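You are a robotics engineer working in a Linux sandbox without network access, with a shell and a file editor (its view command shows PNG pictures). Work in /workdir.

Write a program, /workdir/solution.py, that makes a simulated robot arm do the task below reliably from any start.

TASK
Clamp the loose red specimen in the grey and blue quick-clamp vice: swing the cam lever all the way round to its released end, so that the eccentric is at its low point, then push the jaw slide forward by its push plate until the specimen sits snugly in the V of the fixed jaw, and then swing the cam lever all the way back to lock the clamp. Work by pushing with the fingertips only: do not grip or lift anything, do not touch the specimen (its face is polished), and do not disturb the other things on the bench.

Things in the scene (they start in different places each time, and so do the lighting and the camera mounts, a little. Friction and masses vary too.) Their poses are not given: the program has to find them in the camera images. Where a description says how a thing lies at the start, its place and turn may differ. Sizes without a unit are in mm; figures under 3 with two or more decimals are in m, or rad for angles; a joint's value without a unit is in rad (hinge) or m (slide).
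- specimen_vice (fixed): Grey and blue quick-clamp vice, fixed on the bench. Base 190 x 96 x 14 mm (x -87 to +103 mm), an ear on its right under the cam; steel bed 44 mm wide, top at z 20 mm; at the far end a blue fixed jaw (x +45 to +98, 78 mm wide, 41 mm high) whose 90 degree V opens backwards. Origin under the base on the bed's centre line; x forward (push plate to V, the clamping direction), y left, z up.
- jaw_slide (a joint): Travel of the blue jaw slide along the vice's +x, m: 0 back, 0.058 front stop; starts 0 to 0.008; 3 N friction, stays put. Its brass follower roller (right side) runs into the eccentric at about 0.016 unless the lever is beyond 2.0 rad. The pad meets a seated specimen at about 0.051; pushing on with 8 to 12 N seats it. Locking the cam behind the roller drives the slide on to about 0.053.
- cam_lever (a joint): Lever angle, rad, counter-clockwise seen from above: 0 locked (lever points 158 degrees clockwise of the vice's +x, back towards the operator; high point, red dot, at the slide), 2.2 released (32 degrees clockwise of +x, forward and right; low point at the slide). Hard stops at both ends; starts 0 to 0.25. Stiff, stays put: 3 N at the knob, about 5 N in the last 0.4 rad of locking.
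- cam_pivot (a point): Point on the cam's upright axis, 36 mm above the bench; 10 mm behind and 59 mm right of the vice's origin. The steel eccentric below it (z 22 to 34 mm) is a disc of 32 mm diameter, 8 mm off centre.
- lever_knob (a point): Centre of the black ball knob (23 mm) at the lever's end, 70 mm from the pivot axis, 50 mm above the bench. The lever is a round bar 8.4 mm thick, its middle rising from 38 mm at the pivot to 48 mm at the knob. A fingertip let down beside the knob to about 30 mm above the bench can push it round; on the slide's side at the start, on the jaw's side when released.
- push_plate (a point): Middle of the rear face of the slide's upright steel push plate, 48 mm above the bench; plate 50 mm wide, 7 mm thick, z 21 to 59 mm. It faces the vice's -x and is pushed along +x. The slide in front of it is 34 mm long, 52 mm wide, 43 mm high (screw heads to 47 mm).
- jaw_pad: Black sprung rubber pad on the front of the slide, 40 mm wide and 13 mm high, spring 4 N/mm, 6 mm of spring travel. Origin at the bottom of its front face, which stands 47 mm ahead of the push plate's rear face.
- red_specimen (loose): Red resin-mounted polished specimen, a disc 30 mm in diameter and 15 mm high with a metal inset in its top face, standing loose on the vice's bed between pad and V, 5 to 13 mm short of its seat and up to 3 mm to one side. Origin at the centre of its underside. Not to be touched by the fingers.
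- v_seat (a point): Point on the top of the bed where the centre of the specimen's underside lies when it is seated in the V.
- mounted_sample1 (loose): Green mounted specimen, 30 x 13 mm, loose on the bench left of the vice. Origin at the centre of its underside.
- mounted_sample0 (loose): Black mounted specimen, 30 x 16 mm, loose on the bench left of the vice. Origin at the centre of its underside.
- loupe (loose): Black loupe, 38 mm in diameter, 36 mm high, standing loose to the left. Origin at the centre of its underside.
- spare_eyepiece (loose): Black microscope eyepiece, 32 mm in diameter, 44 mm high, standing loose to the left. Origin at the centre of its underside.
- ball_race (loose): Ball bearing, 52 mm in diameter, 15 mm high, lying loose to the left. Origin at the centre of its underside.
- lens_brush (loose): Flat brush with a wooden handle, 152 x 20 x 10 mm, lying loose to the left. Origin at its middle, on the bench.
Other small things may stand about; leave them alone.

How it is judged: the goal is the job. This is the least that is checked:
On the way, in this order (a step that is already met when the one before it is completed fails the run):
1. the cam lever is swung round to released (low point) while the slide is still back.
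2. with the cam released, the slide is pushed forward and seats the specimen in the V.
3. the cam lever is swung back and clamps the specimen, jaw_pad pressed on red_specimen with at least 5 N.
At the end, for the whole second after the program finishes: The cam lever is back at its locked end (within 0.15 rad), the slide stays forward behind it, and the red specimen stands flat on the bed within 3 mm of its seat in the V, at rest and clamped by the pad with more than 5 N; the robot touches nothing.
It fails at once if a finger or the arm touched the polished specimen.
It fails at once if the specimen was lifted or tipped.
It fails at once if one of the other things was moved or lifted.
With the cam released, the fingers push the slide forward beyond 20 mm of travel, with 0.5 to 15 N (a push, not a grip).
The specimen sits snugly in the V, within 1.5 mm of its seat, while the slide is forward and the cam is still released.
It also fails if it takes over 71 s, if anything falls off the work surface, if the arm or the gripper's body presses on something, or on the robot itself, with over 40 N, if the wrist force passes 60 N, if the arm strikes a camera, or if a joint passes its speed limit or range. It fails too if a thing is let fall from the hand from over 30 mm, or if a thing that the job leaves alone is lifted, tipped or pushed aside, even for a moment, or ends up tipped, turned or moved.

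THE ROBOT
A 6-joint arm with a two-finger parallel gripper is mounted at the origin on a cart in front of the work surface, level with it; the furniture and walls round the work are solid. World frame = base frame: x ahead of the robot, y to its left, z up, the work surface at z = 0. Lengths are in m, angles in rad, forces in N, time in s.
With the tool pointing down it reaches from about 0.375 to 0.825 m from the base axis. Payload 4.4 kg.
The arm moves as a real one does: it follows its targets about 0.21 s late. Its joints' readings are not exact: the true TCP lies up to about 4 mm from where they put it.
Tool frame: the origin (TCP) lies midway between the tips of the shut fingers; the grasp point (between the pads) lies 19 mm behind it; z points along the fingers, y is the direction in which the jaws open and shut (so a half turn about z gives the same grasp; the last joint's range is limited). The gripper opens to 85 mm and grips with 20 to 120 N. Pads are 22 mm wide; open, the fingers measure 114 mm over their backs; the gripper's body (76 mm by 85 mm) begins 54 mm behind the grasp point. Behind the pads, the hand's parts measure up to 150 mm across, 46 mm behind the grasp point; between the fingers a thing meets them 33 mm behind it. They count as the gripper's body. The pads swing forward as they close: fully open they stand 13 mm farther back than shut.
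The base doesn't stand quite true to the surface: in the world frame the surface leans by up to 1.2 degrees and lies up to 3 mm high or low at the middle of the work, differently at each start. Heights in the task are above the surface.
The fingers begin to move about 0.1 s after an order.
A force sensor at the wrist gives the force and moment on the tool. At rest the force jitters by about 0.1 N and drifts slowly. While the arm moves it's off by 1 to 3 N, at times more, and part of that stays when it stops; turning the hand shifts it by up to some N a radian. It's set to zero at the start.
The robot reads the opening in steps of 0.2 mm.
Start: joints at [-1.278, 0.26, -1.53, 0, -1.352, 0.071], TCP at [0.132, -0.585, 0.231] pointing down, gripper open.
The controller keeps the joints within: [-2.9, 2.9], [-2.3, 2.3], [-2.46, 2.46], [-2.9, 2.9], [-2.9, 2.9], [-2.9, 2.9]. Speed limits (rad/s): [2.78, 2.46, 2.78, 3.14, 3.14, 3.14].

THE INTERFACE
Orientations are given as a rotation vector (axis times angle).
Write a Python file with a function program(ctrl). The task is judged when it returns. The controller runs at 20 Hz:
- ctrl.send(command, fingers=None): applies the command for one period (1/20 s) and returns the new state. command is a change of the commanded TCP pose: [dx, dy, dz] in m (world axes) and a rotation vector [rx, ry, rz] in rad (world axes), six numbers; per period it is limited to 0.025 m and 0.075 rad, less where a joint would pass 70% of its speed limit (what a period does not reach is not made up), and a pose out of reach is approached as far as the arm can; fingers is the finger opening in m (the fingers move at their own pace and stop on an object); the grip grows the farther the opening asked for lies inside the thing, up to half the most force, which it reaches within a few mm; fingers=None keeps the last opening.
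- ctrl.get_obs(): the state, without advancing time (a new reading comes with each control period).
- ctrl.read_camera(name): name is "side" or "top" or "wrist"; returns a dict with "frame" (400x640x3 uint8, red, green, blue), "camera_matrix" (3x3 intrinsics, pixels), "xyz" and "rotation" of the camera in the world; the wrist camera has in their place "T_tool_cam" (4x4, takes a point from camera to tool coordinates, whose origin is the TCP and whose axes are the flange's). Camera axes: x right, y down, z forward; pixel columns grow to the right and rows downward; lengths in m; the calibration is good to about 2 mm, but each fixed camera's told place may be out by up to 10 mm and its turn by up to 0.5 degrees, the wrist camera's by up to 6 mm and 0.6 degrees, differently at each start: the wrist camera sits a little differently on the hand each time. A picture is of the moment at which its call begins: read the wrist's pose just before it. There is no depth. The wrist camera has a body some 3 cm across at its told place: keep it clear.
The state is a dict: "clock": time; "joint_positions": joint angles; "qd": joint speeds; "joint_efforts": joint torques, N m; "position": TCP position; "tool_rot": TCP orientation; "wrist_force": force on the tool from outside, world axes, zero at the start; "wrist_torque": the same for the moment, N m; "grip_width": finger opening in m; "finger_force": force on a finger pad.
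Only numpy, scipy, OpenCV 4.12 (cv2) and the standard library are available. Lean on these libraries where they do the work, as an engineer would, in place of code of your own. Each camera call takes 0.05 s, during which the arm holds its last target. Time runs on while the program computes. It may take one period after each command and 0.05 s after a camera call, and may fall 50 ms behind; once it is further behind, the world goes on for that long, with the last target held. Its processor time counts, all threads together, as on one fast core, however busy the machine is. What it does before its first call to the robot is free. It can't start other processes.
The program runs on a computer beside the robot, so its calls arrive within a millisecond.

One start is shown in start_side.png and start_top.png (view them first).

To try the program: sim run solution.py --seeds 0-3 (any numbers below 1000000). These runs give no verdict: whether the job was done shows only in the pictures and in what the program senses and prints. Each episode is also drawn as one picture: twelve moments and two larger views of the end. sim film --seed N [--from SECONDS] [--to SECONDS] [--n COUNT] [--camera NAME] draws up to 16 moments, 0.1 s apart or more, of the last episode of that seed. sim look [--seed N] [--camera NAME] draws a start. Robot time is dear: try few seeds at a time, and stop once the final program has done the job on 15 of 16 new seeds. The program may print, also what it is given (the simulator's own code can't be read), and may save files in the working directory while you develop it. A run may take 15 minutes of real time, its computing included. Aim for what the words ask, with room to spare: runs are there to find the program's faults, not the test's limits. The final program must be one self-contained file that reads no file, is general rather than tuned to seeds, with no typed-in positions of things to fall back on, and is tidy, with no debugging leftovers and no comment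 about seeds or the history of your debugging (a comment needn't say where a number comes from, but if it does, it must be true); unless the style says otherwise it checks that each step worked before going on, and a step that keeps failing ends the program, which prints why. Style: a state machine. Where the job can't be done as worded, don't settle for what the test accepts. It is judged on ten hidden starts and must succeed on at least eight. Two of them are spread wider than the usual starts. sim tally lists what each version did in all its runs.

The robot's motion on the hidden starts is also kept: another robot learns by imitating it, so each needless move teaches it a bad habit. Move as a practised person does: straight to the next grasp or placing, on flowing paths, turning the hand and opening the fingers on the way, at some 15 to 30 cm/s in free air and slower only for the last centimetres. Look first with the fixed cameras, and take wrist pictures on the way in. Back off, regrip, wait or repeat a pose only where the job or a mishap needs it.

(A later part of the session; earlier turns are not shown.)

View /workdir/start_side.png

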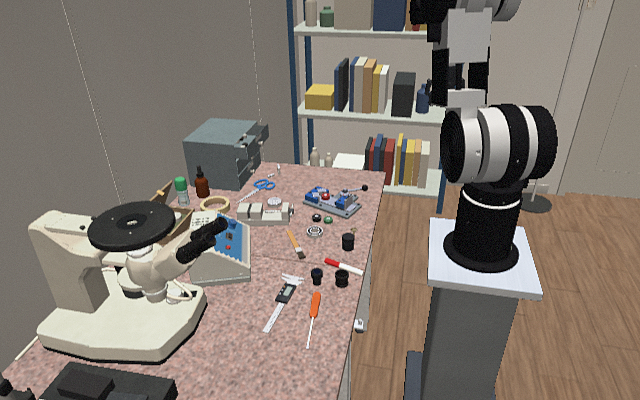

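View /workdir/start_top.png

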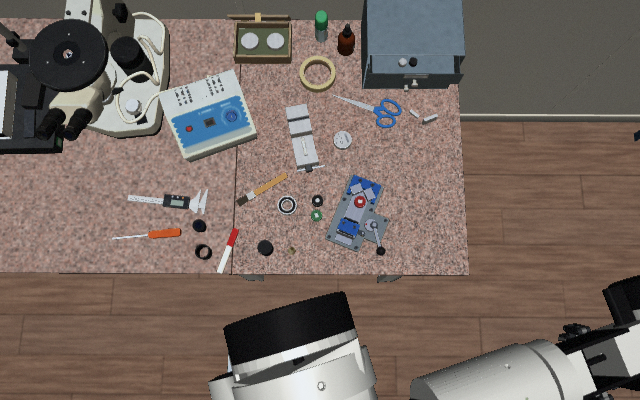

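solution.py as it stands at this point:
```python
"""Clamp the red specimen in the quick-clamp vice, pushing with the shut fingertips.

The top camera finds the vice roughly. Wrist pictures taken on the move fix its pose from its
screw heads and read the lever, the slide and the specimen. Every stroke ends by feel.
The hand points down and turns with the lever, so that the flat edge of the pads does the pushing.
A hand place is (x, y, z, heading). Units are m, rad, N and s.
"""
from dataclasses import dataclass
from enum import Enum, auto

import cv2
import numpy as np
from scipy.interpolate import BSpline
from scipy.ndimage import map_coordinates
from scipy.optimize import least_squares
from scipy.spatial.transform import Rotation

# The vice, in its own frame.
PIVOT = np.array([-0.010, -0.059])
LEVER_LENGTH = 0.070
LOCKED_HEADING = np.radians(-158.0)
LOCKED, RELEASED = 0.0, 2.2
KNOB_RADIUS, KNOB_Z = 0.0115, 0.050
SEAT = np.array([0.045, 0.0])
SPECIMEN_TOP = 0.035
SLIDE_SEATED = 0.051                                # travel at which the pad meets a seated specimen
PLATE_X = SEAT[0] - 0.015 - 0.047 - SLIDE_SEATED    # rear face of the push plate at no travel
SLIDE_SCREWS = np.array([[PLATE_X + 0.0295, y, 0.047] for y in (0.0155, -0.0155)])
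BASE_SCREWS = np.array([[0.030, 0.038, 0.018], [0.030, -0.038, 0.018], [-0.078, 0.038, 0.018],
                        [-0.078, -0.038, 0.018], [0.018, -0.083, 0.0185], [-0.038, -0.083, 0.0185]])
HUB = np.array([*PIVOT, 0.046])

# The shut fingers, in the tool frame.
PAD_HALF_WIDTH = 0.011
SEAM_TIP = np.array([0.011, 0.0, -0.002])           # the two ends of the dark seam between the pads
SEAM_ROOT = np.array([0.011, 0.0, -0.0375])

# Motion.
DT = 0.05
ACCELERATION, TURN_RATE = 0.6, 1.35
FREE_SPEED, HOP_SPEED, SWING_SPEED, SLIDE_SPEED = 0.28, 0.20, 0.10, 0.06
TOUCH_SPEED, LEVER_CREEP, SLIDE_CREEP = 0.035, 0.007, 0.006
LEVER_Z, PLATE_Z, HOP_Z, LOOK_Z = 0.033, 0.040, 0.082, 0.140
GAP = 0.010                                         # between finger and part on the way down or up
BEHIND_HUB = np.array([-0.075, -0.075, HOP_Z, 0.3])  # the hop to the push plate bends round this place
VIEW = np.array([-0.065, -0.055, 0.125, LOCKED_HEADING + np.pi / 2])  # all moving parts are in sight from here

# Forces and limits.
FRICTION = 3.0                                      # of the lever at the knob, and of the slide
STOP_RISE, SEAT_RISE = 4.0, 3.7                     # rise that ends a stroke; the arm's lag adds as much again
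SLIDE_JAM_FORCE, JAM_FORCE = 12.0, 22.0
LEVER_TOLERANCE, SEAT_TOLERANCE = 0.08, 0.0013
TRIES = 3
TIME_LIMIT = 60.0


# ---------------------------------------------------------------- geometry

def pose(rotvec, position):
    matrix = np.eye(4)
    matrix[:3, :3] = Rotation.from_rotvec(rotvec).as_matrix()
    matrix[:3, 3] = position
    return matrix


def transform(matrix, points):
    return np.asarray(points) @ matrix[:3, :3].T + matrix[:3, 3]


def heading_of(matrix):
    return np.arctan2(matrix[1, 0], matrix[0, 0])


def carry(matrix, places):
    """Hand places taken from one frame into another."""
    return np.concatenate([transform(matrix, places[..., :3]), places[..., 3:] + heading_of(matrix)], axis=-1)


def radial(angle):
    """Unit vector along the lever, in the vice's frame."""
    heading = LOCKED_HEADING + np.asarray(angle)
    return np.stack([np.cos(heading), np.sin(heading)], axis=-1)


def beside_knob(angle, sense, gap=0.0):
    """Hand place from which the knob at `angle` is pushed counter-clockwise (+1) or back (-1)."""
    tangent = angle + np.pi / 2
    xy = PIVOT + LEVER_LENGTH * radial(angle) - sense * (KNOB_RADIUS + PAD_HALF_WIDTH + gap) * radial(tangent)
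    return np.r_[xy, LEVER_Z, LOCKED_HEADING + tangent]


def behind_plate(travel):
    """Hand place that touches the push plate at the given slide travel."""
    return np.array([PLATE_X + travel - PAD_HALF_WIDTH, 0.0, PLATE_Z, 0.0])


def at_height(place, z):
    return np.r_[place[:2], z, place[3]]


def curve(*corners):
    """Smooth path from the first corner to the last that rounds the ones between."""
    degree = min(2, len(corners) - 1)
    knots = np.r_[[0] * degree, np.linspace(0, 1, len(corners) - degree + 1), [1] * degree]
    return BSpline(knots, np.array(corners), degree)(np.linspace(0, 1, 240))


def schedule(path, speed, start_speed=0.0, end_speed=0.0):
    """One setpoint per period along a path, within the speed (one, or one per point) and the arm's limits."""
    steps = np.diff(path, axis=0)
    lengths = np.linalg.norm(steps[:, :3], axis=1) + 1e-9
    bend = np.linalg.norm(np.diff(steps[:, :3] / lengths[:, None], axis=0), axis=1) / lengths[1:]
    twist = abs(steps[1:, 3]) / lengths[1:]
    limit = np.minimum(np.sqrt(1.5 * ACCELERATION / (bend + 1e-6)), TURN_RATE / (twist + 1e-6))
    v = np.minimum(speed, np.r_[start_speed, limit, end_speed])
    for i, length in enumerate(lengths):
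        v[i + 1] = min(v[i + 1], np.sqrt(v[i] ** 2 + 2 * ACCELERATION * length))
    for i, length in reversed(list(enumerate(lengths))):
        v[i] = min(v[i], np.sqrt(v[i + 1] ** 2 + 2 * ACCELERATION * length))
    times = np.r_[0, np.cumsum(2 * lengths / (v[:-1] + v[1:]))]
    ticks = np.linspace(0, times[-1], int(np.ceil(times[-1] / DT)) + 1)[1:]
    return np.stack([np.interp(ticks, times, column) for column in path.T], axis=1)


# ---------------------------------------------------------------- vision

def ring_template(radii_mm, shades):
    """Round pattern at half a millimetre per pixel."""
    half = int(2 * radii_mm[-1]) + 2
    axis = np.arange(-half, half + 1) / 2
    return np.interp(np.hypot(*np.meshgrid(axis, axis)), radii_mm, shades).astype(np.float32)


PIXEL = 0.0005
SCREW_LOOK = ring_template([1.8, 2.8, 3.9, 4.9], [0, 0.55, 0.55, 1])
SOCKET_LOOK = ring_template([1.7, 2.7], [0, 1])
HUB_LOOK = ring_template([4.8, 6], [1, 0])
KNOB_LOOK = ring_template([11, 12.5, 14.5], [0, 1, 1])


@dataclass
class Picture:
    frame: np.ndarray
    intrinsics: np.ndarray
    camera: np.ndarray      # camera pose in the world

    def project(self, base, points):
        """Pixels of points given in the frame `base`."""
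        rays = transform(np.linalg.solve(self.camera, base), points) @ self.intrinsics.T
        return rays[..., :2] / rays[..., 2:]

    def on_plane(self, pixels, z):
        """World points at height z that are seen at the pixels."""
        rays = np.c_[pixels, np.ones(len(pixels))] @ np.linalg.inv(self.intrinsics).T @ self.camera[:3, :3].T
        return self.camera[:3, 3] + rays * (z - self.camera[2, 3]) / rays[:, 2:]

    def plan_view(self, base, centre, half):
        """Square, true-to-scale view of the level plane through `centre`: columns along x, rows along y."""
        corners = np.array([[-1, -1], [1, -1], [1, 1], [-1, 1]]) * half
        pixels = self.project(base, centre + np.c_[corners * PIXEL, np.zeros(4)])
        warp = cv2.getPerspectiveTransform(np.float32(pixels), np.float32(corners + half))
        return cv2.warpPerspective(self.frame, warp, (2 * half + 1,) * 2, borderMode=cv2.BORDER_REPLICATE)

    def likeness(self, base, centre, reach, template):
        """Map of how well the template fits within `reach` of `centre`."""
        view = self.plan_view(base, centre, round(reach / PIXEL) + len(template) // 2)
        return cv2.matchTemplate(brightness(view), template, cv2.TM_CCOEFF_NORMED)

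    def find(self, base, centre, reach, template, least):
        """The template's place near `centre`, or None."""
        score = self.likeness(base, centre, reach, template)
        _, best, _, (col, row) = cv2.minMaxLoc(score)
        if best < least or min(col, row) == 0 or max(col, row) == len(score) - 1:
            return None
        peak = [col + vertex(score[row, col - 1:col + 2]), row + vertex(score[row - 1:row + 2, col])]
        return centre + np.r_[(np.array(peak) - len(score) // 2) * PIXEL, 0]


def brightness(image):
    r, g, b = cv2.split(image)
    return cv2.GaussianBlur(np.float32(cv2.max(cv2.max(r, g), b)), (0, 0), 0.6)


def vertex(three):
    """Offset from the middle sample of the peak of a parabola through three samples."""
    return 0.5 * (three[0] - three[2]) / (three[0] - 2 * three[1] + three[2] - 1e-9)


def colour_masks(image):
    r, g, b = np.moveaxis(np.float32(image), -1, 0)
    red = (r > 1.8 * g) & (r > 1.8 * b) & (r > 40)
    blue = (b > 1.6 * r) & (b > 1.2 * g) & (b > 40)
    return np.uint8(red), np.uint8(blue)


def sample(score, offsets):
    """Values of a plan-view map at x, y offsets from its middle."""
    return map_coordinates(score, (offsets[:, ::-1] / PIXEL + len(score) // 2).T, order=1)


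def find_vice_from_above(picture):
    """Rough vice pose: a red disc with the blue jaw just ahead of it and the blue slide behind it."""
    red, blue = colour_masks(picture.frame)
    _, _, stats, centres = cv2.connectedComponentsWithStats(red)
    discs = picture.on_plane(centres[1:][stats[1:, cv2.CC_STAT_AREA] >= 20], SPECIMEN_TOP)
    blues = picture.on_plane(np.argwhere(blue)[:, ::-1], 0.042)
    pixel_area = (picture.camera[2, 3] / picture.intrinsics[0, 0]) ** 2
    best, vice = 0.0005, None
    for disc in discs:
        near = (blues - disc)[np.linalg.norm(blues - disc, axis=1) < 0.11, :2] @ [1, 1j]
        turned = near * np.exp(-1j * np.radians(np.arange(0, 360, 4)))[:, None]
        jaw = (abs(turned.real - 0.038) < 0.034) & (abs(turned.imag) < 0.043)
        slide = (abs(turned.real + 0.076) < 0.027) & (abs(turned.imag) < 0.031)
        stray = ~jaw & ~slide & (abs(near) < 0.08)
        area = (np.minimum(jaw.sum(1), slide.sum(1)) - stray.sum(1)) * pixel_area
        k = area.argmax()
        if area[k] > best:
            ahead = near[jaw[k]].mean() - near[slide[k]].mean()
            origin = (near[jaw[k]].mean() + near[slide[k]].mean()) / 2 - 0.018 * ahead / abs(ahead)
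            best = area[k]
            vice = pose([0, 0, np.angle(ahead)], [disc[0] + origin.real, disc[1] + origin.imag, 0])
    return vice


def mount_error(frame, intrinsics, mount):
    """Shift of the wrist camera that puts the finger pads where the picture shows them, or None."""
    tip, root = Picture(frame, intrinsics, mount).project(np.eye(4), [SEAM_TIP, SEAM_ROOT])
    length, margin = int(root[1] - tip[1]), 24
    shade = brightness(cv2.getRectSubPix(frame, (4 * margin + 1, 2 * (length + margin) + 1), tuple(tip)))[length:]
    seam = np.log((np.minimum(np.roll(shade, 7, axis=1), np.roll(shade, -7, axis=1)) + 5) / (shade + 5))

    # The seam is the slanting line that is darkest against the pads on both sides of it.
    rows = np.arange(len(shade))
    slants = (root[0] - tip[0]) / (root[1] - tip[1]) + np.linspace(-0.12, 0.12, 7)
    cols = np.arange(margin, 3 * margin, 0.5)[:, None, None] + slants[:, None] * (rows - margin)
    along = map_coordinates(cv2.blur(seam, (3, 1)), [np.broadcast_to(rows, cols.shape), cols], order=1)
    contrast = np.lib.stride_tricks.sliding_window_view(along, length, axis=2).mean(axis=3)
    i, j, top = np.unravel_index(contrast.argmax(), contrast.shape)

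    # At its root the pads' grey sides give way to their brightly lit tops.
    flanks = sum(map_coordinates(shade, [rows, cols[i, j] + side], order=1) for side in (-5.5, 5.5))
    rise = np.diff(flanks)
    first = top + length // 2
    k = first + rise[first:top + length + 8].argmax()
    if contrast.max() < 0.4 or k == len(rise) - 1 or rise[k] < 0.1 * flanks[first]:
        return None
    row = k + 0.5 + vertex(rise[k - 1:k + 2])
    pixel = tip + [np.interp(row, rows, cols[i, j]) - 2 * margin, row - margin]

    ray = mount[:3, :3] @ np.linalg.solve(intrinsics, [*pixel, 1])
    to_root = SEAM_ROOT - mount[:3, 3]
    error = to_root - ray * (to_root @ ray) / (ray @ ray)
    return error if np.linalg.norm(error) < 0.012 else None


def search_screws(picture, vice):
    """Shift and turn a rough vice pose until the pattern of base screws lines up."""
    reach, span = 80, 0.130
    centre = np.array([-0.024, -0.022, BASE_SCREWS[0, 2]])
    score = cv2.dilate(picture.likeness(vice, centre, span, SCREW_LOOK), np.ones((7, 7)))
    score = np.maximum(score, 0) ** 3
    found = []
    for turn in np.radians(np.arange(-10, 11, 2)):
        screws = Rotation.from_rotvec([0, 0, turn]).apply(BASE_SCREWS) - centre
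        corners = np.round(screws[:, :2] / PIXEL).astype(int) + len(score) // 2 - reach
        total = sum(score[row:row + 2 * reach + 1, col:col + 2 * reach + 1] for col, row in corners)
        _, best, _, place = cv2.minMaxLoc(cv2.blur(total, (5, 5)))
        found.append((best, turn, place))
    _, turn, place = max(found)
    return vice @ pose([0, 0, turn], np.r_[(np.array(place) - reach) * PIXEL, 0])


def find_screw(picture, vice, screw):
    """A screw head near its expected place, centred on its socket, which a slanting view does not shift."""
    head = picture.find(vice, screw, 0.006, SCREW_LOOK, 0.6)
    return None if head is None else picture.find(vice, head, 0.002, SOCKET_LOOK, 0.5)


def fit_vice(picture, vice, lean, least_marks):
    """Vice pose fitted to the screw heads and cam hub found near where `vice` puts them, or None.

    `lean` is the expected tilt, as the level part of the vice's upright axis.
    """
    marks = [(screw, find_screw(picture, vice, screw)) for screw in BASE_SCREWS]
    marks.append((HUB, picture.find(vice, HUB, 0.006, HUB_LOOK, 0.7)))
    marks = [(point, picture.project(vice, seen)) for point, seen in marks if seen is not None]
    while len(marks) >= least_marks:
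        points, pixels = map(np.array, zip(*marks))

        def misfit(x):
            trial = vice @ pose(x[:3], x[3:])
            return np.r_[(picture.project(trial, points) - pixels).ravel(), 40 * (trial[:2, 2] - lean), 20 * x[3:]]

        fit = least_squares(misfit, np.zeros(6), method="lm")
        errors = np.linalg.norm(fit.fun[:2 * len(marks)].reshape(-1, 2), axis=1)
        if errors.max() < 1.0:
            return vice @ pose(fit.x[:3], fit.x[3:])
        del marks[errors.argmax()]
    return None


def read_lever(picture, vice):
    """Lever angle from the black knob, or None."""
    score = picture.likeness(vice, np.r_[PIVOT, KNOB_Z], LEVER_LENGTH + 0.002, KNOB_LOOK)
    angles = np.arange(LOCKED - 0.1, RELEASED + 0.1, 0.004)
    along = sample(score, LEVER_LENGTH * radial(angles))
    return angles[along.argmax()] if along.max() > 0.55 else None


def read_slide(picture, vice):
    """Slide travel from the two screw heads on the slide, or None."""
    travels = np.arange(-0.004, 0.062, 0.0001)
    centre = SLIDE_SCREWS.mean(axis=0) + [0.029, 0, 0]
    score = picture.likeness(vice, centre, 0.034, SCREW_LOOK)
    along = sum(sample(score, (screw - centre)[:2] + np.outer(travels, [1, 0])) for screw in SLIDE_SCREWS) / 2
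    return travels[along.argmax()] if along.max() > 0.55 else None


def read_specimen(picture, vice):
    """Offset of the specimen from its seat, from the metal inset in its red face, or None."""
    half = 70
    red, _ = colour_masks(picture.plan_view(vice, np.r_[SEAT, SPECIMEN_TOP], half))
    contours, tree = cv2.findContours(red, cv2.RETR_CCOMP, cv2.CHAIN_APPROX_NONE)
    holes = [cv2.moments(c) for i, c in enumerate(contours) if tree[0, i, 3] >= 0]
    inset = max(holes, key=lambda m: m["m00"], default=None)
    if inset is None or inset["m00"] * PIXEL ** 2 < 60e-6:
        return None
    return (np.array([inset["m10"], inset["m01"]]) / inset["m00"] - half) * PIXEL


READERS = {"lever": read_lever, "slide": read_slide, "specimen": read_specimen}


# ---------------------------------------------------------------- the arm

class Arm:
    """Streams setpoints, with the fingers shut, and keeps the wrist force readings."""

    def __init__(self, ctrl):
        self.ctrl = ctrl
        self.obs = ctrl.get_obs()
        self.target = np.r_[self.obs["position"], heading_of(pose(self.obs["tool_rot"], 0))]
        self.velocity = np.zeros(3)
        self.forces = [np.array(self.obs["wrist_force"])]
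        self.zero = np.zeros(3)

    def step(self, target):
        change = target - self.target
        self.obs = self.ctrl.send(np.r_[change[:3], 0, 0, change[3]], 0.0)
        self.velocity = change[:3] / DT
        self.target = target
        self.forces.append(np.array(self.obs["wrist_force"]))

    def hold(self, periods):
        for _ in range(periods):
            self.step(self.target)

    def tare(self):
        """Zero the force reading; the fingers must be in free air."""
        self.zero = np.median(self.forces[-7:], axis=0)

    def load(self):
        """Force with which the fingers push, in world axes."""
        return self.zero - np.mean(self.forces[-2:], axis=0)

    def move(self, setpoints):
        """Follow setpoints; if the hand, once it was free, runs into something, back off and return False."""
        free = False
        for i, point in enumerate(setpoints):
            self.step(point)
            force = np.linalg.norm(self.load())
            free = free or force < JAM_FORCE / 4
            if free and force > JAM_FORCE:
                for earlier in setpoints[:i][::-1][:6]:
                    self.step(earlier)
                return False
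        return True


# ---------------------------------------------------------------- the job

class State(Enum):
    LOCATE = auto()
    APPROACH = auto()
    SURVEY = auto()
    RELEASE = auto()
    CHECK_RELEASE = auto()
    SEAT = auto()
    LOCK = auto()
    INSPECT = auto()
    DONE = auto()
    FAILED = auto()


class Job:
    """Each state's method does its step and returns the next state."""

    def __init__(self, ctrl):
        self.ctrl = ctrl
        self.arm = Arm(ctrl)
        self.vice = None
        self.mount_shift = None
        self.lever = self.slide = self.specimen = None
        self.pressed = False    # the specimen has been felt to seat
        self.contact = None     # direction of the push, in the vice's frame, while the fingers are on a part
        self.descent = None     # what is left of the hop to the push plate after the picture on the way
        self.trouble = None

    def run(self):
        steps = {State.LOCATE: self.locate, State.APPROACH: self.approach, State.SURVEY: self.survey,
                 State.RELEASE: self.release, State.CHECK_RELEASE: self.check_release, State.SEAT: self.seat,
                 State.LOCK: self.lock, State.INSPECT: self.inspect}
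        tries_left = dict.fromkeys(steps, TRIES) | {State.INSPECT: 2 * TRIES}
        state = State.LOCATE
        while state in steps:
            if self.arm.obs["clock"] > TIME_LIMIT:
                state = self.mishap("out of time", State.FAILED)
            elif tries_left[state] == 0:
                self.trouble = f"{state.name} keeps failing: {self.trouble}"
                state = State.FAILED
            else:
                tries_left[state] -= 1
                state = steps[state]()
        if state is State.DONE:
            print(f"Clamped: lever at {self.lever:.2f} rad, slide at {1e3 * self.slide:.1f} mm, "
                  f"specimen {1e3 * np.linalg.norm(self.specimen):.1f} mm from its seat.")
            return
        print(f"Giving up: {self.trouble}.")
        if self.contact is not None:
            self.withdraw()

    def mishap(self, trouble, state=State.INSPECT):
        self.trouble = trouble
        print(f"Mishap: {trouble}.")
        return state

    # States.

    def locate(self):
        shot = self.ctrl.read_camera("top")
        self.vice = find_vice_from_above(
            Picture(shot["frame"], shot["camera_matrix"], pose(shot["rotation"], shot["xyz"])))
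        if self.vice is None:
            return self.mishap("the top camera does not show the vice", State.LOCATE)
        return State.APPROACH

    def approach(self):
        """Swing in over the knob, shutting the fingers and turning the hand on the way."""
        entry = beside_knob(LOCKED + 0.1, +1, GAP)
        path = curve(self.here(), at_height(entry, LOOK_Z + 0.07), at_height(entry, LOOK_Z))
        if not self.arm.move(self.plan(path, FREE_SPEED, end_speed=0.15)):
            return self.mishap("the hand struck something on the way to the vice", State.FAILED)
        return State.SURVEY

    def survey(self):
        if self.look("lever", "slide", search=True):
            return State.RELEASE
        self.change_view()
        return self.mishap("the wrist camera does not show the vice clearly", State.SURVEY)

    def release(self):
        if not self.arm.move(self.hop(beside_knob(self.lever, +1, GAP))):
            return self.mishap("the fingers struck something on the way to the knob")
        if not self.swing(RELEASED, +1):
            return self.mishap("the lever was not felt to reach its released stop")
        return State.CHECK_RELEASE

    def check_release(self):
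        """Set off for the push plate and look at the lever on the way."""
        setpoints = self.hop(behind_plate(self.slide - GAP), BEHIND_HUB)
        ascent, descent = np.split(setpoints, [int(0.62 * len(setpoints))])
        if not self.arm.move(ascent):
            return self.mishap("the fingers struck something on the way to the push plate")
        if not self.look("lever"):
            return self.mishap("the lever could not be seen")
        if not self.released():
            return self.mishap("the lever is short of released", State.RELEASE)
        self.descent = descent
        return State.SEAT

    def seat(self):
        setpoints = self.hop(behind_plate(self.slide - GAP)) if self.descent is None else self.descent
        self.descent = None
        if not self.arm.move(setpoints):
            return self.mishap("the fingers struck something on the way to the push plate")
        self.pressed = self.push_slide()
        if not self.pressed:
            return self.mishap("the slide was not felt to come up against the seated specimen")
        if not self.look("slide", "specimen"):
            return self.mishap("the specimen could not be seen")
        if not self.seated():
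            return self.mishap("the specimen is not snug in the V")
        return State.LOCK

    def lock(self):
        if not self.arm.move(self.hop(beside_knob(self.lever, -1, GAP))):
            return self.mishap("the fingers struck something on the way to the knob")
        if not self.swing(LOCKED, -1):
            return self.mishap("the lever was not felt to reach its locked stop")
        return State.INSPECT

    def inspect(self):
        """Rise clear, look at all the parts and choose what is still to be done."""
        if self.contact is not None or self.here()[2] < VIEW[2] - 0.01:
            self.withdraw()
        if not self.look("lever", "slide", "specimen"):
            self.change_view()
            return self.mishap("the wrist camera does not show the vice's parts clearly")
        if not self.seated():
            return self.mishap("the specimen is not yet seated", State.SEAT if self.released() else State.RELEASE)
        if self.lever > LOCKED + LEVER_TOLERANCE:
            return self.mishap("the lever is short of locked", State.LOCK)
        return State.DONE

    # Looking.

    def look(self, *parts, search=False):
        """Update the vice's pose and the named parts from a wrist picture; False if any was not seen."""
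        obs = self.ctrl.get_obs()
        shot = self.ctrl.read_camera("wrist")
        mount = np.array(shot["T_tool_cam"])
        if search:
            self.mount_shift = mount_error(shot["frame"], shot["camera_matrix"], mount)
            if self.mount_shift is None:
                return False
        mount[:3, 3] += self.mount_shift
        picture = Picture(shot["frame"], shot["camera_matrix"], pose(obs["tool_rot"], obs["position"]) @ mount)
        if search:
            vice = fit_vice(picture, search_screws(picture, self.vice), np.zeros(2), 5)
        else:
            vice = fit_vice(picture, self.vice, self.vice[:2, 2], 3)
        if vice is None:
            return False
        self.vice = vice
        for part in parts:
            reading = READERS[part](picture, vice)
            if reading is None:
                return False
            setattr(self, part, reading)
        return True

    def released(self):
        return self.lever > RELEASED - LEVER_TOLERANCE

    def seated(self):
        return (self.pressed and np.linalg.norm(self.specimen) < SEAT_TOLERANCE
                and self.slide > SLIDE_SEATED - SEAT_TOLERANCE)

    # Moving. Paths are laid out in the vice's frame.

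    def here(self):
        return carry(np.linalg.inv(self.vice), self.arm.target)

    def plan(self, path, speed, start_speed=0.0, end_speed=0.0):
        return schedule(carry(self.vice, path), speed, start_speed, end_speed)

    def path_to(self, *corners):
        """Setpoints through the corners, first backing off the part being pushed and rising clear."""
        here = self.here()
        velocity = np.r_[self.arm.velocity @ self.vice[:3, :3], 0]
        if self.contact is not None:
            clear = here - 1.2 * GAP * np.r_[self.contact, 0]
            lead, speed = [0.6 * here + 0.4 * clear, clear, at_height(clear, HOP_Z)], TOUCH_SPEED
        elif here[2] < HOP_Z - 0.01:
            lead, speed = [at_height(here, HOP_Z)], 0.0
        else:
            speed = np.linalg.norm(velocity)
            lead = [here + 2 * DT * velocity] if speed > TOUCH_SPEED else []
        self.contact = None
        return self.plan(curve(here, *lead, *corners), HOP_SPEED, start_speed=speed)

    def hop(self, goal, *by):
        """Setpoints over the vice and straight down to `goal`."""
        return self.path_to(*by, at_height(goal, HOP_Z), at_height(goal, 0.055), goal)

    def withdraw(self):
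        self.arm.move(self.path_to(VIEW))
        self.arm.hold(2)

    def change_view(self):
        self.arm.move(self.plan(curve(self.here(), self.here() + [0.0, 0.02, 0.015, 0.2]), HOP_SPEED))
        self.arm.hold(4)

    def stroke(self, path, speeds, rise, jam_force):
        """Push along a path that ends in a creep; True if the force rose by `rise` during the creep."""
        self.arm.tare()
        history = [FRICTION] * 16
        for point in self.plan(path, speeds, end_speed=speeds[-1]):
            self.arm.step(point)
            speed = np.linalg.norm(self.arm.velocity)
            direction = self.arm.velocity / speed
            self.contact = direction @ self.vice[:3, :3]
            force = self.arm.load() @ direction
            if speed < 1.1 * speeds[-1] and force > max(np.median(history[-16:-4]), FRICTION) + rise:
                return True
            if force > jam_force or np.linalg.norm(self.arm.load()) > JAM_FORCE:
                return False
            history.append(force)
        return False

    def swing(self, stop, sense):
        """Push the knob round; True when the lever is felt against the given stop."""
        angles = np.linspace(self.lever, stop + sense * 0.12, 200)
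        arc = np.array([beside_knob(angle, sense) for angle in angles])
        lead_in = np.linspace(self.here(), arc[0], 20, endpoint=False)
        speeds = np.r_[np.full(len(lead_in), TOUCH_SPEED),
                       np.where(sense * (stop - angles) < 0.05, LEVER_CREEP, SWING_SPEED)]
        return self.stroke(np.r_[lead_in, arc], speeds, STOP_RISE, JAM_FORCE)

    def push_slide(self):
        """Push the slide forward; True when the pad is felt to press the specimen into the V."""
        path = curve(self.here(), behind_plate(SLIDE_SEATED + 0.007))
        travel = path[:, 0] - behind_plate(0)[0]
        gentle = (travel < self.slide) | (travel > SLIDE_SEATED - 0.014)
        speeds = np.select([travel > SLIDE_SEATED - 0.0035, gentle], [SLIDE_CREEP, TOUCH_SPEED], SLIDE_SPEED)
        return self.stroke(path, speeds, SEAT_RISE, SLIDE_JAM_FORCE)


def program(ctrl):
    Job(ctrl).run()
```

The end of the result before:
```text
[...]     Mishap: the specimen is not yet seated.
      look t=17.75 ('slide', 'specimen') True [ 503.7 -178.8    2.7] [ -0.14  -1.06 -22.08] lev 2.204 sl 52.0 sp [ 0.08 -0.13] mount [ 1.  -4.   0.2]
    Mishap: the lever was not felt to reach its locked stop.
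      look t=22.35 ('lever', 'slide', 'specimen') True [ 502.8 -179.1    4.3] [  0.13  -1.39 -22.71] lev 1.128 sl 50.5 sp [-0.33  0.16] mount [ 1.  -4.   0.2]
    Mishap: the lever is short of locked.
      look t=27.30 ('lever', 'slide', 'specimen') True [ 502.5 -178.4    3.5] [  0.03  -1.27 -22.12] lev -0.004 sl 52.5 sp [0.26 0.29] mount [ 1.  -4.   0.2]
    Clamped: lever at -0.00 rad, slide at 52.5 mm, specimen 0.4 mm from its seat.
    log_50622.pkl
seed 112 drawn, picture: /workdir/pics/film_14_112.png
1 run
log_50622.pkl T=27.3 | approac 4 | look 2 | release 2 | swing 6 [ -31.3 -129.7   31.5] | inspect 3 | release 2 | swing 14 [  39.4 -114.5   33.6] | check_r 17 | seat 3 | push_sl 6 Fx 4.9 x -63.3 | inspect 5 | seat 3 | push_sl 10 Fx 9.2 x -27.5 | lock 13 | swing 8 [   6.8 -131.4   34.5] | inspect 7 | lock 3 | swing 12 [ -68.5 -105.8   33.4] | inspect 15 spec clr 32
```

```bash
cd /workdir; sed -i 's/f"Mishap: {trouble}."/f"Check failed: {trouble}."/' solution.py; cat solution.py; awk 'length>120' solution.py
```

```text
"""Clamp the red specimen in the quick-clamp vice, pushing with the shut fingertips.

The top camera finds the vice roughly. Wrist pictures taken on the move fix its pose from its
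screw heads and read the lever, the slide and the specimen. Every stroke ends by feel.
The hand points down and turns with the lever, so that the flat edge of the pads does the pushing.
A hand place is (x, y, z, heading). Units are m, rad, N and s.
"""
from dataclasses import dataclass
from enum import Enum, auto

import cv2
import numpy as np
from scipy.interpolate import BSpline
from scipy.ndimage import map_coordinates
from scipy.optimize import least_squares
from scipy.spatial.transform import Rotation

# The vice, in its own frame.
PIVOT = np.array([-0.010, -0.059])
LEVER_LENGTH = 0.070
LOCKED_HEADING = np.radians(-158.0)
LOCKED, RELEASED = 0.0, 2.2
KNOB_RADIUS, KNOB_Z = 0.0115, 0.050
SEAT = np.array([0.045, 0.0])
SPECIMEN_TOP = 0.035
SLIDE_SEATED = 0.051                                # travel at which the pad meets a seated specimen
PLATE_X = SEAT[0] - 0.015 - 0.047 - SLIDE_SEATED    # rear face of the push plate at no travel
SLIDE_SCREWS = np.array([[PLATE_X + 0.0295, y, 0.047] for y in (0.0155, -0.0155)])
BASE_SCREWS = np.array([[0.030, 0.038, 0.018], [0.030, -0.038, 0.018], [-0.078, 0.038, 0.018],
                        [-0.078, -0.038, 0.018], [0.018, -0.083, 0.0185], [-0.038, -0.083, 0.0185]])
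HUB = np.array([*PIVOT, 0.046])

# The shut fingers, in the tool frame.
PAD_HALF_WIDTH = 0.011
SEAM_TIP = np.array([0.011, 0.0, -0.002])           # the two ends of the dark seam between the pads
SEAM_ROOT = np.array([0.011, 0.0, -0.0375])

# Motion.
DT = 0.05
ACCELERATION, TURN_RATE = 0.6, 1.35
FREE_SPEED, HOP_SPEED, SWING_SPEED, SLIDE_SPEED = 0.28, 0.20, 0.10, 0.06
TOUCH_SPEED, LEVER_CREEP, SLIDE_CREEP = 0.035, 0.007, 0.006
LEVER_Z, PLATE_Z, HOP_Z, LOOK_Z = 0.033, 0.040, 0.082, 0.140
GAP = 0.010                                         # between finger and part on the way down or up
BEHIND_HUB = np.array([-0.075, -0.075, HOP_Z, 0.3])  # the hop to the push plate bends round this place
VIEW = np.array([-0.065, -0.055, 0.125, LOCKED_HEADING + np.pi / 2])  # all moving parts are in sight from here

# Forces and limits.
FRICTION = 3.0                                      # of the lever at the knob, and of the slide
STOP_RISE, SEAT_RISE = 4.0, 3.7                     # rise that ends a stroke; the arm's lag adds as much again
SLIDE_JAM_FORCE, JAM_FORCE = 12.0, 22.0
LEVER_TOLERANCE, SEAT_TOLERANCE = 0.08, 0.0013
TRIES = 3
TIME_LIMIT = 60.0


# ---------------------------------------------------------------- geometry

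def pose(rotvec, position):
    matrix = np.eye(4)
    matrix[:3, :3] = Rotation.from_rotvec(rotvec).as_matrix()
    matrix[:3, 3] = position
    return matrix


def transform(matrix, points):
    return np.asarray(points) @ matrix[:3, :3].T + matrix[:3, 3]


def heading_of(matrix):
    return np.arctan2(matrix[1, 0], matrix[0, 0])


def carry(matrix, places):
    """Hand places taken from one frame into another."""
    return np.concatenate([transform(matrix, places[..., :3]), places[..., 3:] + heading_of(matrix)], axis=-1)


def radial(angle):
    """Unit vector along the lever, in the vice's frame."""
    heading = LOCKED_HEADING + np.asarray(angle)
    return np.stack([np.cos(heading), np.sin(heading)], axis=-1)


def beside_knob(angle, sense, gap=0.0):
    """Hand place from which the knob at `angle` is pushed counter-clockwise (+1) or back (-1)."""
    tangent = angle + np.pi / 2
    xy = PIVOT + LEVER_LENGTH * radial(angle) - sense * (KNOB_RADIUS + PAD_HALF_WIDTH + gap) * radial(tangent)
    return np.r_[xy, LEVER_Z, LOCKED_HEADING + tangent]


def behind_plate(travel):
    """Hand place that touches the push plate at the given slide travel."""
    return np.array([PLATE_X + travel - PAD_HALF_WIDTH, 0.0, PLATE_Z, 0.0])


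def at_height(place, z):
    return np.r_[place[:2], z, place[3]]


def curve(*corners):
    """Smooth path from the first corner to the last that rounds the ones between."""
    degree = min(2, len(corners) - 1)
    knots = np.r_[[0] * degree, np.linspace(0, 1, len(corners) - degree + 1), [1] * degree]
    return BSpline(knots, np.array(corners), degree)(np.linspace(0, 1, 240))


def schedule(path, speed, start_speed=0.0, end_speed=0.0):
    """One setpoint per period along a path, within the speed (one, or one per point) and the arm's limits."""
    steps = np.diff(path, axis=0)
    lengths = np.linalg.norm(steps[:, :3], axis=1) + 1e-9
    bend = np.linalg.norm(np.diff(steps[:, :3] / lengths[:, None], axis=0), axis=1) / lengths[1:]
    twist = abs(steps[1:, 3]) / lengths[1:]
    limit = np.minimum(np.sqrt(1.5 * ACCELERATION / (bend + 1e-6)), TURN_RATE / (twist + 1e-6))
    v = np.minimum(speed, np.r_[start_speed, limit, end_speed])
    for i, length in enumerate(lengths):
        v[i + 1] = min(v[i + 1], np.sqrt(v[i] ** 2 + 2 * ACCELERATION * length))
    for i, length in reversed(list(enumerate(lengths))):
        v[i] = min(v[i], np.sqrt(v[i + 1] ** 2 + 2 * ACCELERATION * length))
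    times = np.r_[0, np.cumsum(2 * lengths / (v[:-1] + v[1:]))]
    ticks = np.linspace(0, times[-1], int(np.ceil(times[-1] / DT)) + 1)[1:]
    return np.stack([np.interp(ticks, times, column) for column in path.T], axis=1)


# ---------------------------------------------------------------- vision

def ring_template(radii_mm, shades):
    """Round pattern at half a millimetre per pixel."""
    half = int(2 * radii_mm[-1]) + 2
    axis = np.arange(-half, half + 1) / 2
    return np.interp(np.hypot(*np.meshgrid(axis, axis)), radii_mm, shades).astype(np.float32)


PIXEL = 0.0005
SCREW_LOOK = ring_template([1.8, 2.8, 3.9, 4.9], [0, 0.55, 0.55, 1])
SOCKET_LOOK = ring_template([1.7, 2.7], [0, 1])
HUB_LOOK = ring_template([4.8, 6], [1, 0])
KNOB_LOOK = ring_template([11, 12.5, 14.5], [0, 1, 1])


@dataclass
class Picture:
    frame: np.ndarray
    intrinsics: np.ndarray
    camera: np.ndarray      # camera pose in the world

    def project(self, base, points):
        """Pixels of points given in the frame `base`."""
        rays = transform(np.linalg.solve(self.camera, base), points) @ self.intrinsics.T
        return rays[..., :2] / rays[..., 2:]

    def on_plane(self, pixels, z):
        """World points at height z that are seen at the pixels."""
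        rays = np.c_[pixels, np.ones(len(pixels))] @ np.linalg.inv(self.intrinsics).T @ self.camera[:3, :3].T
        return self.camera[:3, 3] + rays * (z - self.camera[2, 3]) / rays[:, 2:]

    def plan_view(self, base, centre, half):
        """Square, true-to-scale view of the level plane through `centre`: columns along x, rows along y."""
        corners = np.array([[-1, -1], [1, -1], [1, 1], [-1, 1]]) * half
        pixels = self.project(base, centre + np.c_[corners * PIXEL, np.zeros(4)])
        warp = cv2.getPerspectiveTransform(np.float32(pixels), np.float32(corners + half))
        return cv2.warpPerspective(self.frame, warp, (2 * half + 1,) * 2, borderMode=cv2.BORDER_REPLICATE)

    def likeness(self, base, centre, reach, template):
        """Map of how well the template fits within `reach` of `centre`."""
        view = self.plan_view(base, centre, round(reach / PIXEL) + len(template) // 2)
        return cv2.matchTemplate(brightness(view), template, cv2.TM_CCOEFF_NORMED)

    def find(self, base, centre, reach, template, least):
        """The template's place near `centre`, or None."""
        score = self.likeness(base, centre, reach, template)
        _, best, _, (col, row) = cv2.minMaxLoc(score)
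        if best < least or min(col, row) == 0 or max(col, row) == len(score) - 1:
            return None
        peak = [col + vertex(score[row, col - 1:col + 2]), row + vertex(score[row - 1:row + 2, col])]
        return centre + np.r_[(np.array(peak) - len(score) // 2) * PIXEL, 0]


def brightness(image):
    r, g, b = cv2.split(image)
    return cv2.GaussianBlur(np.float32(cv2.max(cv2.max(r, g), b)), (0, 0), 0.6)


def vertex(three):
    """Offset from the middle sample of the peak of a parabola through three samples."""
    return 0.5 * (three[0] - three[2]) / (three[0] - 2 * three[1] + three[2] - 1e-9)


def colour_masks(image):
    r, g, b = np.moveaxis(np.float32(image), -1, 0)
    red = (r > 1.8 * g) & (r > 1.8 * b) & (r > 40)
    blue = (b > 1.6 * r) & (b > 1.2 * g) & (b > 40)
    return np.uint8(red), np.uint8(blue)


def sample(score, offsets):
    """Values of a plan-view map at x, y offsets from its middle."""
    return map_coordinates(score, (offsets[:, ::-1] / PIXEL + len(score) // 2).T, order=1)


def find_vice_from_above(picture):
    """Rough vice pose: a red disc with the blue jaw just ahead of it and the blue slide behind it."""
    red, blue = colour_masks(picture.frame)
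    _, _, stats, centres = cv2.connectedComponentsWithStats(red)
    discs = picture.on_plane(centres[1:][stats[1:, cv2.CC_STAT_AREA] >= 20], SPECIMEN_TOP)
    blues = picture.on_plane(np.argwhere(blue)[:, ::-1], 0.042)
    pixel_area = (picture.camera[2, 3] / picture.intrinsics[0, 0]) ** 2
    best, vice = 0.0005, None
    for disc in discs:
        near = (blues - disc)[np.linalg.norm(blues - disc, axis=1) < 0.11, :2] @ [1, 1j]
        turned = near * np.exp(-1j * np.radians(np.arange(0, 360, 4)))[:, None]
        jaw = (abs(turned.real - 0.038) < 0.034) & (abs(turned.imag) < 0.043)
        slide = (abs(turned.real + 0.076) < 0.027) & (abs(turned.imag) < 0.031)
        stray = ~jaw & ~slide & (abs(near) < 0.08)
        area = (np.minimum(jaw.sum(1), slide.sum(1)) - stray.sum(1)) * pixel_area
        k = area.argmax()
        if area[k] > best:
            ahead = near[jaw[k]].mean() - near[slide[k]].mean()
            origin = (near[jaw[k]].mean() + near[slide[k]].mean()) / 2 - 0.018 * ahead / abs(ahead)
            best = area[k]
            vice = pose([0, 0, np.angle(ahead)], [disc[0] + origin.real, disc[1] + origin.imag, 0])
    return vice


def mount_error(frame, intrinsics, mount):
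    """Shift of the wrist camera that puts the finger pads where the picture shows them, or None."""
    tip, root = Picture(frame, intrinsics, mount).project(np.eye(4), [SEAM_TIP, SEAM_ROOT])
    length, margin = int(root[1] - tip[1]), 24
    shade = brightness(cv2.getRectSubPix(frame, (4 * margin + 1, 2 * (length + margin) + 1), tuple(tip)))[length:]
    seam = np.log((np.minimum(np.roll(shade, 7, axis=1), np.roll(shade, -7, axis=1)) + 5) / (shade + 5))

    # The seam is the slanting line that is darkest against the pads on both sides of it.
    rows = np.arange(len(shade))
    slants = (root[0] - tip[0]) / (root[1] - tip[1]) + np.linspace(-0.12, 0.12, 7)
    cols = np.arange(margin, 3 * margin, 0.5)[:, None, None] + slants[:, None] * (rows - margin)
    along = map_coordinates(cv2.blur(seam, (3, 1)), [np.broadcast_to(rows, cols.shape), cols], order=1)
    contrast = np.lib.stride_tricks.sliding_window_view(along, length, axis=2).mean(axis=3)
    i, j, top = np.unravel_index(contrast.argmax(), contrast.shape)

    # At its root the pads' grey sides give way to their brightly lit tops.
    flanks = sum(map_coordinates(shade, [rows, cols[i, j] + side], order=1) for side in (-5.5, 5.5))
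    rise = np.diff(flanks)
    first = top + length // 2
    k = first + rise[first:top + length + 8].argmax()
    if contrast.max() < 0.4 or k == len(rise) - 1 or rise[k] < 0.1 * flanks[first]:
        return None
    row = k + 0.5 + vertex(rise[k - 1:k + 2])
    pixel = tip + [np.interp(row, rows, cols[i, j]) - 2 * margin, row - margin]

    ray = mount[:3, :3] @ np.linalg.solve(intrinsics, [*pixel, 1])
    to_root = SEAM_ROOT - mount[:3, 3]
    error = to_root - ray * (to_root @ ray) / (ray @ ray)
    return error if np.linalg.norm(error) < 0.012 else None


def search_screws(picture, vice):
    """Shift and turn a rough vice pose until the pattern of base screws lines up."""
    reach, span = 80, 0.130
    centre = np.array([-0.024, -0.022, BASE_SCREWS[0, 2]])
    score = cv2.dilate(picture.likeness(vice, centre, span, SCREW_LOOK), np.ones((7, 7)))
    score = np.maximum(score, 0) ** 3
    found = []
    for turn in np.radians(np.arange(-10, 11, 2)):
        screws = Rotation.from_rotvec([0, 0, turn]).apply(BASE_SCREWS) - centre
        corners = np.round(screws[:, :2] / PIXEL).astype(int) + len(score) // 2 - reach
        total = sum(score[row:row + 2 * reach + 1, col:col + 2 * reach + 1] for col, row in corners)
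        _, best, _, place = cv2.minMaxLoc(cv2.blur(total, (5, 5)))
        found.append((best, turn, place))
    _, turn, place = max(found)
    return vice @ pose([0, 0, turn], np.r_[(np.array(place) - reach) * PIXEL, 0])


def find_screw(picture, vice, screw):
    """A screw head near its expected place, centred on its socket, which a slanting view does not shift."""
    head = picture.find(vice, screw, 0.006, SCREW_LOOK, 0.6)
    return None if head is None else picture.find(vice, head, 0.002, SOCKET_LOOK, 0.5)


def fit_vice(picture, vice, lean, least_marks):
    """Vice pose fitted to the screw heads and cam hub found near where `vice` puts them, or None.

    `lean` is the expected tilt, as the level part of the vice's upright axis.
    """
    marks = [(screw, find_screw(picture, vice, screw)) for screw in BASE_SCREWS]
    marks.append((HUB, picture.find(vice, HUB, 0.006, HUB_LOOK, 0.7)))
    marks = [(point, picture.project(vice, seen)) for point, seen in marks if seen is not None]
    while len(marks) >= least_marks:
        points, pixels = map(np.array, zip(*marks))

        def misfit(x):
            trial = vice @ pose(x[:3], x[3:])
            return np.r_[(picture.project(trial, points) - pixels).ravel(), 40 * (trial[:2, 2] - lean), 20 * x[3:]]

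        fit = least_squares(misfit, np.zeros(6), method="lm")
        errors = np.linalg.norm(fit.fun[:2 * len(marks)].reshape(-1, 2), axis=1)
        if errors.max() < 1.0:
            return vice @ pose(fit.x[:3], fit.x[3:])
        del marks[errors.argmax()]
    return None


def read_lever(picture, vice):
    """Lever angle from the black knob, or None."""
    score = picture.likeness(vice, np.r_[PIVOT, KNOB_Z], LEVER_LENGTH + 0.002, KNOB_LOOK)
    angles = np.arange(LOCKED - 0.1, RELEASED + 0.1, 0.004)
    along = sample(score, LEVER_LENGTH * radial(angles))
    return angles[along.argmax()] if along.max() > 0.55 else None


def read_slide(picture, vice):
    """Slide travel from the two screw heads on the slide, or None."""
    travels = np.arange(-0.004, 0.062, 0.0001)
    centre = SLIDE_SCREWS.mean(axis=0) + [0.029, 0, 0]
    score = picture.likeness(vice, centre, 0.034, SCREW_LOOK)
    along = sum(sample(score, (screw - centre)[:2] + np.outer(travels, [1, 0])) for screw in SLIDE_SCREWS) / 2
    return travels[along.argmax()] if along.max() > 0.55 else None


def read_specimen(picture, vice):
    """Offset of the specimen from its seat, from the metal inset in its red face, or None."""
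    half = 70
    red, _ = colour_masks(picture.plan_view(vice, np.r_[SEAT, SPECIMEN_TOP], half))
    contours, tree = cv2.findContours(red, cv2.RETR_CCOMP, cv2.CHAIN_APPROX_NONE)
    holes = [cv2.moments(c) for i, c in enumerate(contours) if tree[0, i, 3] >= 0]
    inset = max(holes, key=lambda m: m["m00"], default=None)
    if inset is None or inset["m00"] * PIXEL ** 2 < 60e-6:
        return None
    return (np.array([inset["m10"], inset["m01"]]) / inset["m00"] - half) * PIXEL


READERS = {"lever": read_lever, "slide": read_slide, "specimen": read_specimen}


# ---------------------------------------------------------------- the arm

class Arm:
    """Streams setpoints, with the fingers shut, and keeps the wrist force readings."""

    def __init__(self, ctrl):
        self.ctrl = ctrl
        self.obs = ctrl.get_obs()
        self.target = np.r_[self.obs["position"], heading_of(pose(self.obs["tool_rot"], 0))]
        self.velocity = np.zeros(3)
        self.forces = [np.array(self.obs["wrist_force"])]
        self.zero = np.zeros(3)

    def step(self, target):
        change = target - self.target
        self.obs = self.ctrl.send(np.r_[change[:3], 0, 0, change[3]], 0.0)
        self.velocity = change[:3] / DT
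        self.target = target
        self.forces.append(np.array(self.obs["wrist_force"]))

    def hold(self, periods):
        for _ in range(periods):
            self.step(self.target)

    def tare(self):
        """Zero the force reading; the fingers must be in free air."""
        self.zero = np.median(self.forces[-7:], axis=0)

    def load(self):
        """Force with which the fingers push, in world axes."""
        return self.zero - np.mean(self.forces[-2:], axis=0)

    def move(self, setpoints):
        """Follow setpoints; if the hand, once it was free, runs into something, back off and return False."""
        free = False
        for i, point in enumerate(setpoints):
            self.step(point)
            force = np.linalg.norm(self.load())
            free = free or force < JAM_FORCE / 4
            if free and force > JAM_FORCE:
                for earlier in setpoints[:i][::-1][:6]:
                    self.step(earlier)
                return False
        return True


# ---------------------------------------------------------------- the job

class State(Enum):
    LOCATE = auto()
    APPROACH = auto()
    SURVEY = auto()
    RELEASE = auto()
    CHECK_RELEASE = auto()
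    SEAT = auto()
    LOCK = auto()
    INSPECT = auto()
    DONE = auto()
    FAILED = auto()


class Job:
    """Each state's method does its step and returns the next state."""

    def __init__(self, ctrl):
        self.ctrl = ctrl
        self.arm = Arm(ctrl)
        self.vice = None
        self.mount_shift = None
        self.lever = self.slide = self.specimen = None
        self.pressed = False    # the specimen has been felt to seat
        self.contact = None     # direction of the push, in the vice's frame, while the fingers are on a part
        self.descent = None     # what is left of the hop to the push plate after the picture on the way
        self.trouble = None

    def run(self):
        steps = {State.LOCATE: self.locate, State.APPROACH: self.approach, State.SURVEY: self.survey,
                 State.RELEASE: self.release, State.CHECK_RELEASE: self.check_release, State.SEAT: self.seat,
                 State.LOCK: self.lock, State.INSPECT: self.inspect}
        tries_left = dict.fromkeys(steps, TRIES) | {State.INSPECT: 2 * TRIES}
        state = State.LOCATE
        while state in steps:
            if self.arm.obs["clock"] > TIME_LIMIT:
                state = self.mishap("out of time", State.FAILED)
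            elif tries_left[state] == 0:
                self.trouble = f"{state.name} keeps failing: {self.trouble}"
                state = State.FAILED
            else:
                tries_left[state] -= 1
                state = steps[state]()
        if state is State.DONE:
            print(f"Clamped: lever at {self.lever:.2f} rad, slide at {1e3 * self.slide:.1f} mm, "
                  f"specimen {1e3 * np.linalg.norm(self.specimen):.1f} mm from its seat.")
            return
        print(f"Giving up: {self.trouble}.")
        if self.contact is not None:
            self.withdraw()

    def mishap(self, trouble, state=State.INSPECT):
        self.trouble = trouble
        print(f"Check failed: {trouble}.")
        return state

    # States.

    def locate(self):
        shot = self.ctrl.read_camera("top")
        self.vice = find_vice_from_above(
            Picture(shot["frame"], shot["camera_matrix"], pose(shot["rotation"], shot["xyz"])))
        if self.vice is None:
            return self.mishap("the top camera does not show the vice", State.LOCATE)
        return State.APPROACH

    def approach(self):
        """Swing in over the knob, shutting the fingers and turning the hand on the way."""
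        entry = beside_knob(LOCKED + 0.1, +1, GAP)
        path = curve(self.here(), at_height(entry, LOOK_Z + 0.07), at_height(entry, LOOK_Z))
        if not self.arm.move(self.plan(path, FREE_SPEED, end_speed=0.15)):
            return self.mishap("the hand struck something on the way to the vice", State.FAILED)
        return State.SURVEY

    def survey(self):
        if self.look("lever", "slide", search=True):
            return State.RELEASE
        self.change_view()
        return self.mishap("the wrist camera does not show the vice clearly", State.SURVEY)

    def release(self):
        if not self.arm.move(self.hop(beside_knob(self.lever, +1, GAP))):
            return self.mishap("the fingers struck something on the way to the knob")
        if not self.swing(RELEASED, +1):
            return self.mishap("the lever was not felt to reach its released stop")
        return State.CHECK_RELEASE

    def check_release(self):
        """Set off for the push plate and look at the lever on the way."""
        setpoints = self.hop(behind_plate(self.slide - GAP), BEHIND_HUB)
        ascent, descent = np.split(setpoints, [int(0.62 * len(setpoints))])
        if not self.arm.move(ascent):
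            return self.mishap("the fingers struck something on the way to the push plate")
        if not self.look("lever"):
            return self.mishap("the lever could not be seen")
        if not self.released():
            return self.mishap("the lever is short of released", State.RELEASE)
        self.descent = descent
        return State.SEAT

    def seat(self):
        setpoints = self.hop(behind_plate(self.slide - GAP)) if self.descent is None else self.descent
        self.descent = None
        if not self.arm.move(setpoints):
            return self.mishap("the fingers struck something on the way to the push plate")
        self.pressed = self.push_slide()
        if not self.pressed:
            return self.mishap("the slide was not felt to come up against the seated specimen")
        if not self.look("slide", "specimen"):
            return self.mishap("the specimen could not be seen")
        if not self.seated():
            return self.mishap("the specimen is not snug in the V")
        return State.LOCK

    def lock(self):
        if not self.arm.move(self.hop(beside_knob(self.lever, -1, GAP))):
            return self.mishap("the fingers struck something on the way to the knob")
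        if not self.swing(LOCKED, -1):
            return self.mishap("the lever was not felt to reach its locked stop")
        return State.INSPECT

    def inspect(self):
        """Rise clear, look at all the parts and choose what is still to be done."""
        if self.contact is not None or self.here()[2] < VIEW[2] - 0.01:
            self.withdraw()
        if not self.look("lever", "slide", "specimen"):
            self.change_view()
            return self.mishap("the wrist camera does not show the vice's parts clearly")
        if not self.seated():
            return self.mishap("the specimen is not yet seated", State.SEAT if self.released() else State.RELEASE)
        if self.lever > LOCKED + LEVER_TOLERANCE:
            return self.mishap("the lever is short of locked", State.LOCK)
        return State.DONE

    # Looking.

    def look(self, *parts, search=False):
        """Update the vice's pose and the named parts from a wrist picture; False if any was not seen."""
        obs = self.ctrl.get_obs()
        shot = self.ctrl.read_camera("wrist")
        mount = np.array(shot["T_tool_cam"])
        if search:
            self.mount_shift = mount_error(shot["frame"], shot["camera_matrix"], mount)
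            if self.mount_shift is None:
                return False
        mount[:3, 3] += self.mount_shift
        picture = Picture(shot["frame"], shot["camera_matrix"], pose(obs["tool_rot"], obs["position"]) @ mount)
        if search:
            vice = fit_vice(picture, search_screws(picture, self.vice), np.zeros(2), 5)
        else:
            vice = fit_vice(picture, self.vice, self.vice[:2, 2], 3)
        if vice is None:
            return False
        self.vice = vice
        for part in parts:
            reading = READERS[part](picture, vice)
            if reading is None:
                return False
            setattr(self, part, reading)
        return True

    def released(self):
        return self.lever > RELEASED - LEVER_TOLERANCE

    def seated(self):
        return (self.pressed and np.linalg.norm(self.specimen) < SEAT_TOLERANCE
                and self.slide > SLIDE_SEATED - SEAT_TOLERANCE)

    # Moving. Paths are laid out in the vice's frame.

    def here(self):
        return carry(np.linalg.inv(self.vice), self.arm.target)

    def plan(self, path, speed, start_speed=0.0, end_speed=0.0):
        return schedule(carry(self.vice, path), speed, start_speed, end_speed)

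    def path_to(self, *corners):
        """Setpoints through the corners, first backing off the part being pushed and rising clear."""
        here = self.here()
        velocity = np.r_[self.arm.velocity @ self.vice[:3, :3], 0]
        if self.contact is not None:
            clear = here - 1.2 * GAP * np.r_[self.contact, 0]
            lead, speed = [0.6 * here + 0.4 * clear, clear, at_height(clear, HOP_Z)], TOUCH_SPEED
        elif here[2] < HOP_Z - 0.01:
            lead, speed = [at_height(here, HOP_Z)], 0.0
        else:
            speed = np.linalg.norm(velocity)
            lead = [here + 2 * DT * velocity] if speed > TOUCH_SPEED else []
        self.contact = None
        return self.plan(curve(here, *lead, *corners), HOP_SPEED, start_speed=speed)

    def hop(self, goal, *by):
        """Setpoints over the vice and straight down to `goal`."""
        return self.path_to(*by, at_height(goal, HOP_Z), at_height(goal, 0.055), goal)

    def withdraw(self):
        self.arm.move(self.path_to(VIEW))
        self.arm.hold(2)

    def change_view(self):
        self.arm.move(self.plan(curve(self.here(), self.here() + [0.0, 0.02, 0.015, 0.2]), HOP_SPEED))
        self.arm.hold(4)

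    def stroke(self, path, speeds, rise, jam_force):
        """Push along a path that ends in a creep; True if the force rose by `rise` during the creep."""
        self.arm.tare()
        history = [FRICTION] * 16
        for point in self.plan(path, speeds, end_speed=speeds[-1]):
            self.arm.step(point)
            speed = np.linalg.norm(self.arm.velocity)
            direction = self.arm.velocity / speed
            self.contact = direction @ self.vice[:3, :3]
            force = self.arm.load() @ direction
            if speed < 1.1 * speeds[-1] and force > max(np.median(history[-16:-4]), FRICTION) + rise:
                return True
            if force > jam_force or np.linalg.norm(self.arm.load()) > JAM_FORCE:
                return False
            history.append(force)
        return False

    def swing(self, stop, sense):
        """Push the knob round; True when the lever is felt against the given stop."""
        angles = np.linspace(self.lever, stop + sense * 0.12, 200)
        arc = np.array([beside_knob(angle, sense) for angle in angles])
        lead_in = np.linspace(self.here(), arc[0], 20, endpoint=False)
        speeds = np.r_[np.full(len(lead_in), TOUCH_SPEED),
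                       np.where(sense * (stop - angles) < 0.05, LEVER_CREEP, SWING_SPEED)]
        return self.stroke(np.r_[lead_in, arc], speeds, STOP_RISE, JAM_FORCE)

    def push_slide(self):
        """Push the slide forward; True when the pad is felt to press the specimen into the V."""
        path = curve(self.here(), behind_plate(SLIDE_SEATED + 0.007))
        travel = path[:, 0] - behind_plate(0)[0]
        gentle = (travel < self.slide) | (travel > SLIDE_SEATED - 0.014)
        speeds = np.select([travel > SLIDE_SEATED - 0.0035, gentle], [SLIDE_CREEP, TOUCH_SPEED], SLIDE_SPEED)
        return self.stroke(path, speeds, SEAT_RISE, SLIDE_JAM_FORCE)


def program(ctrl):
    Job(ctrl).run()
```

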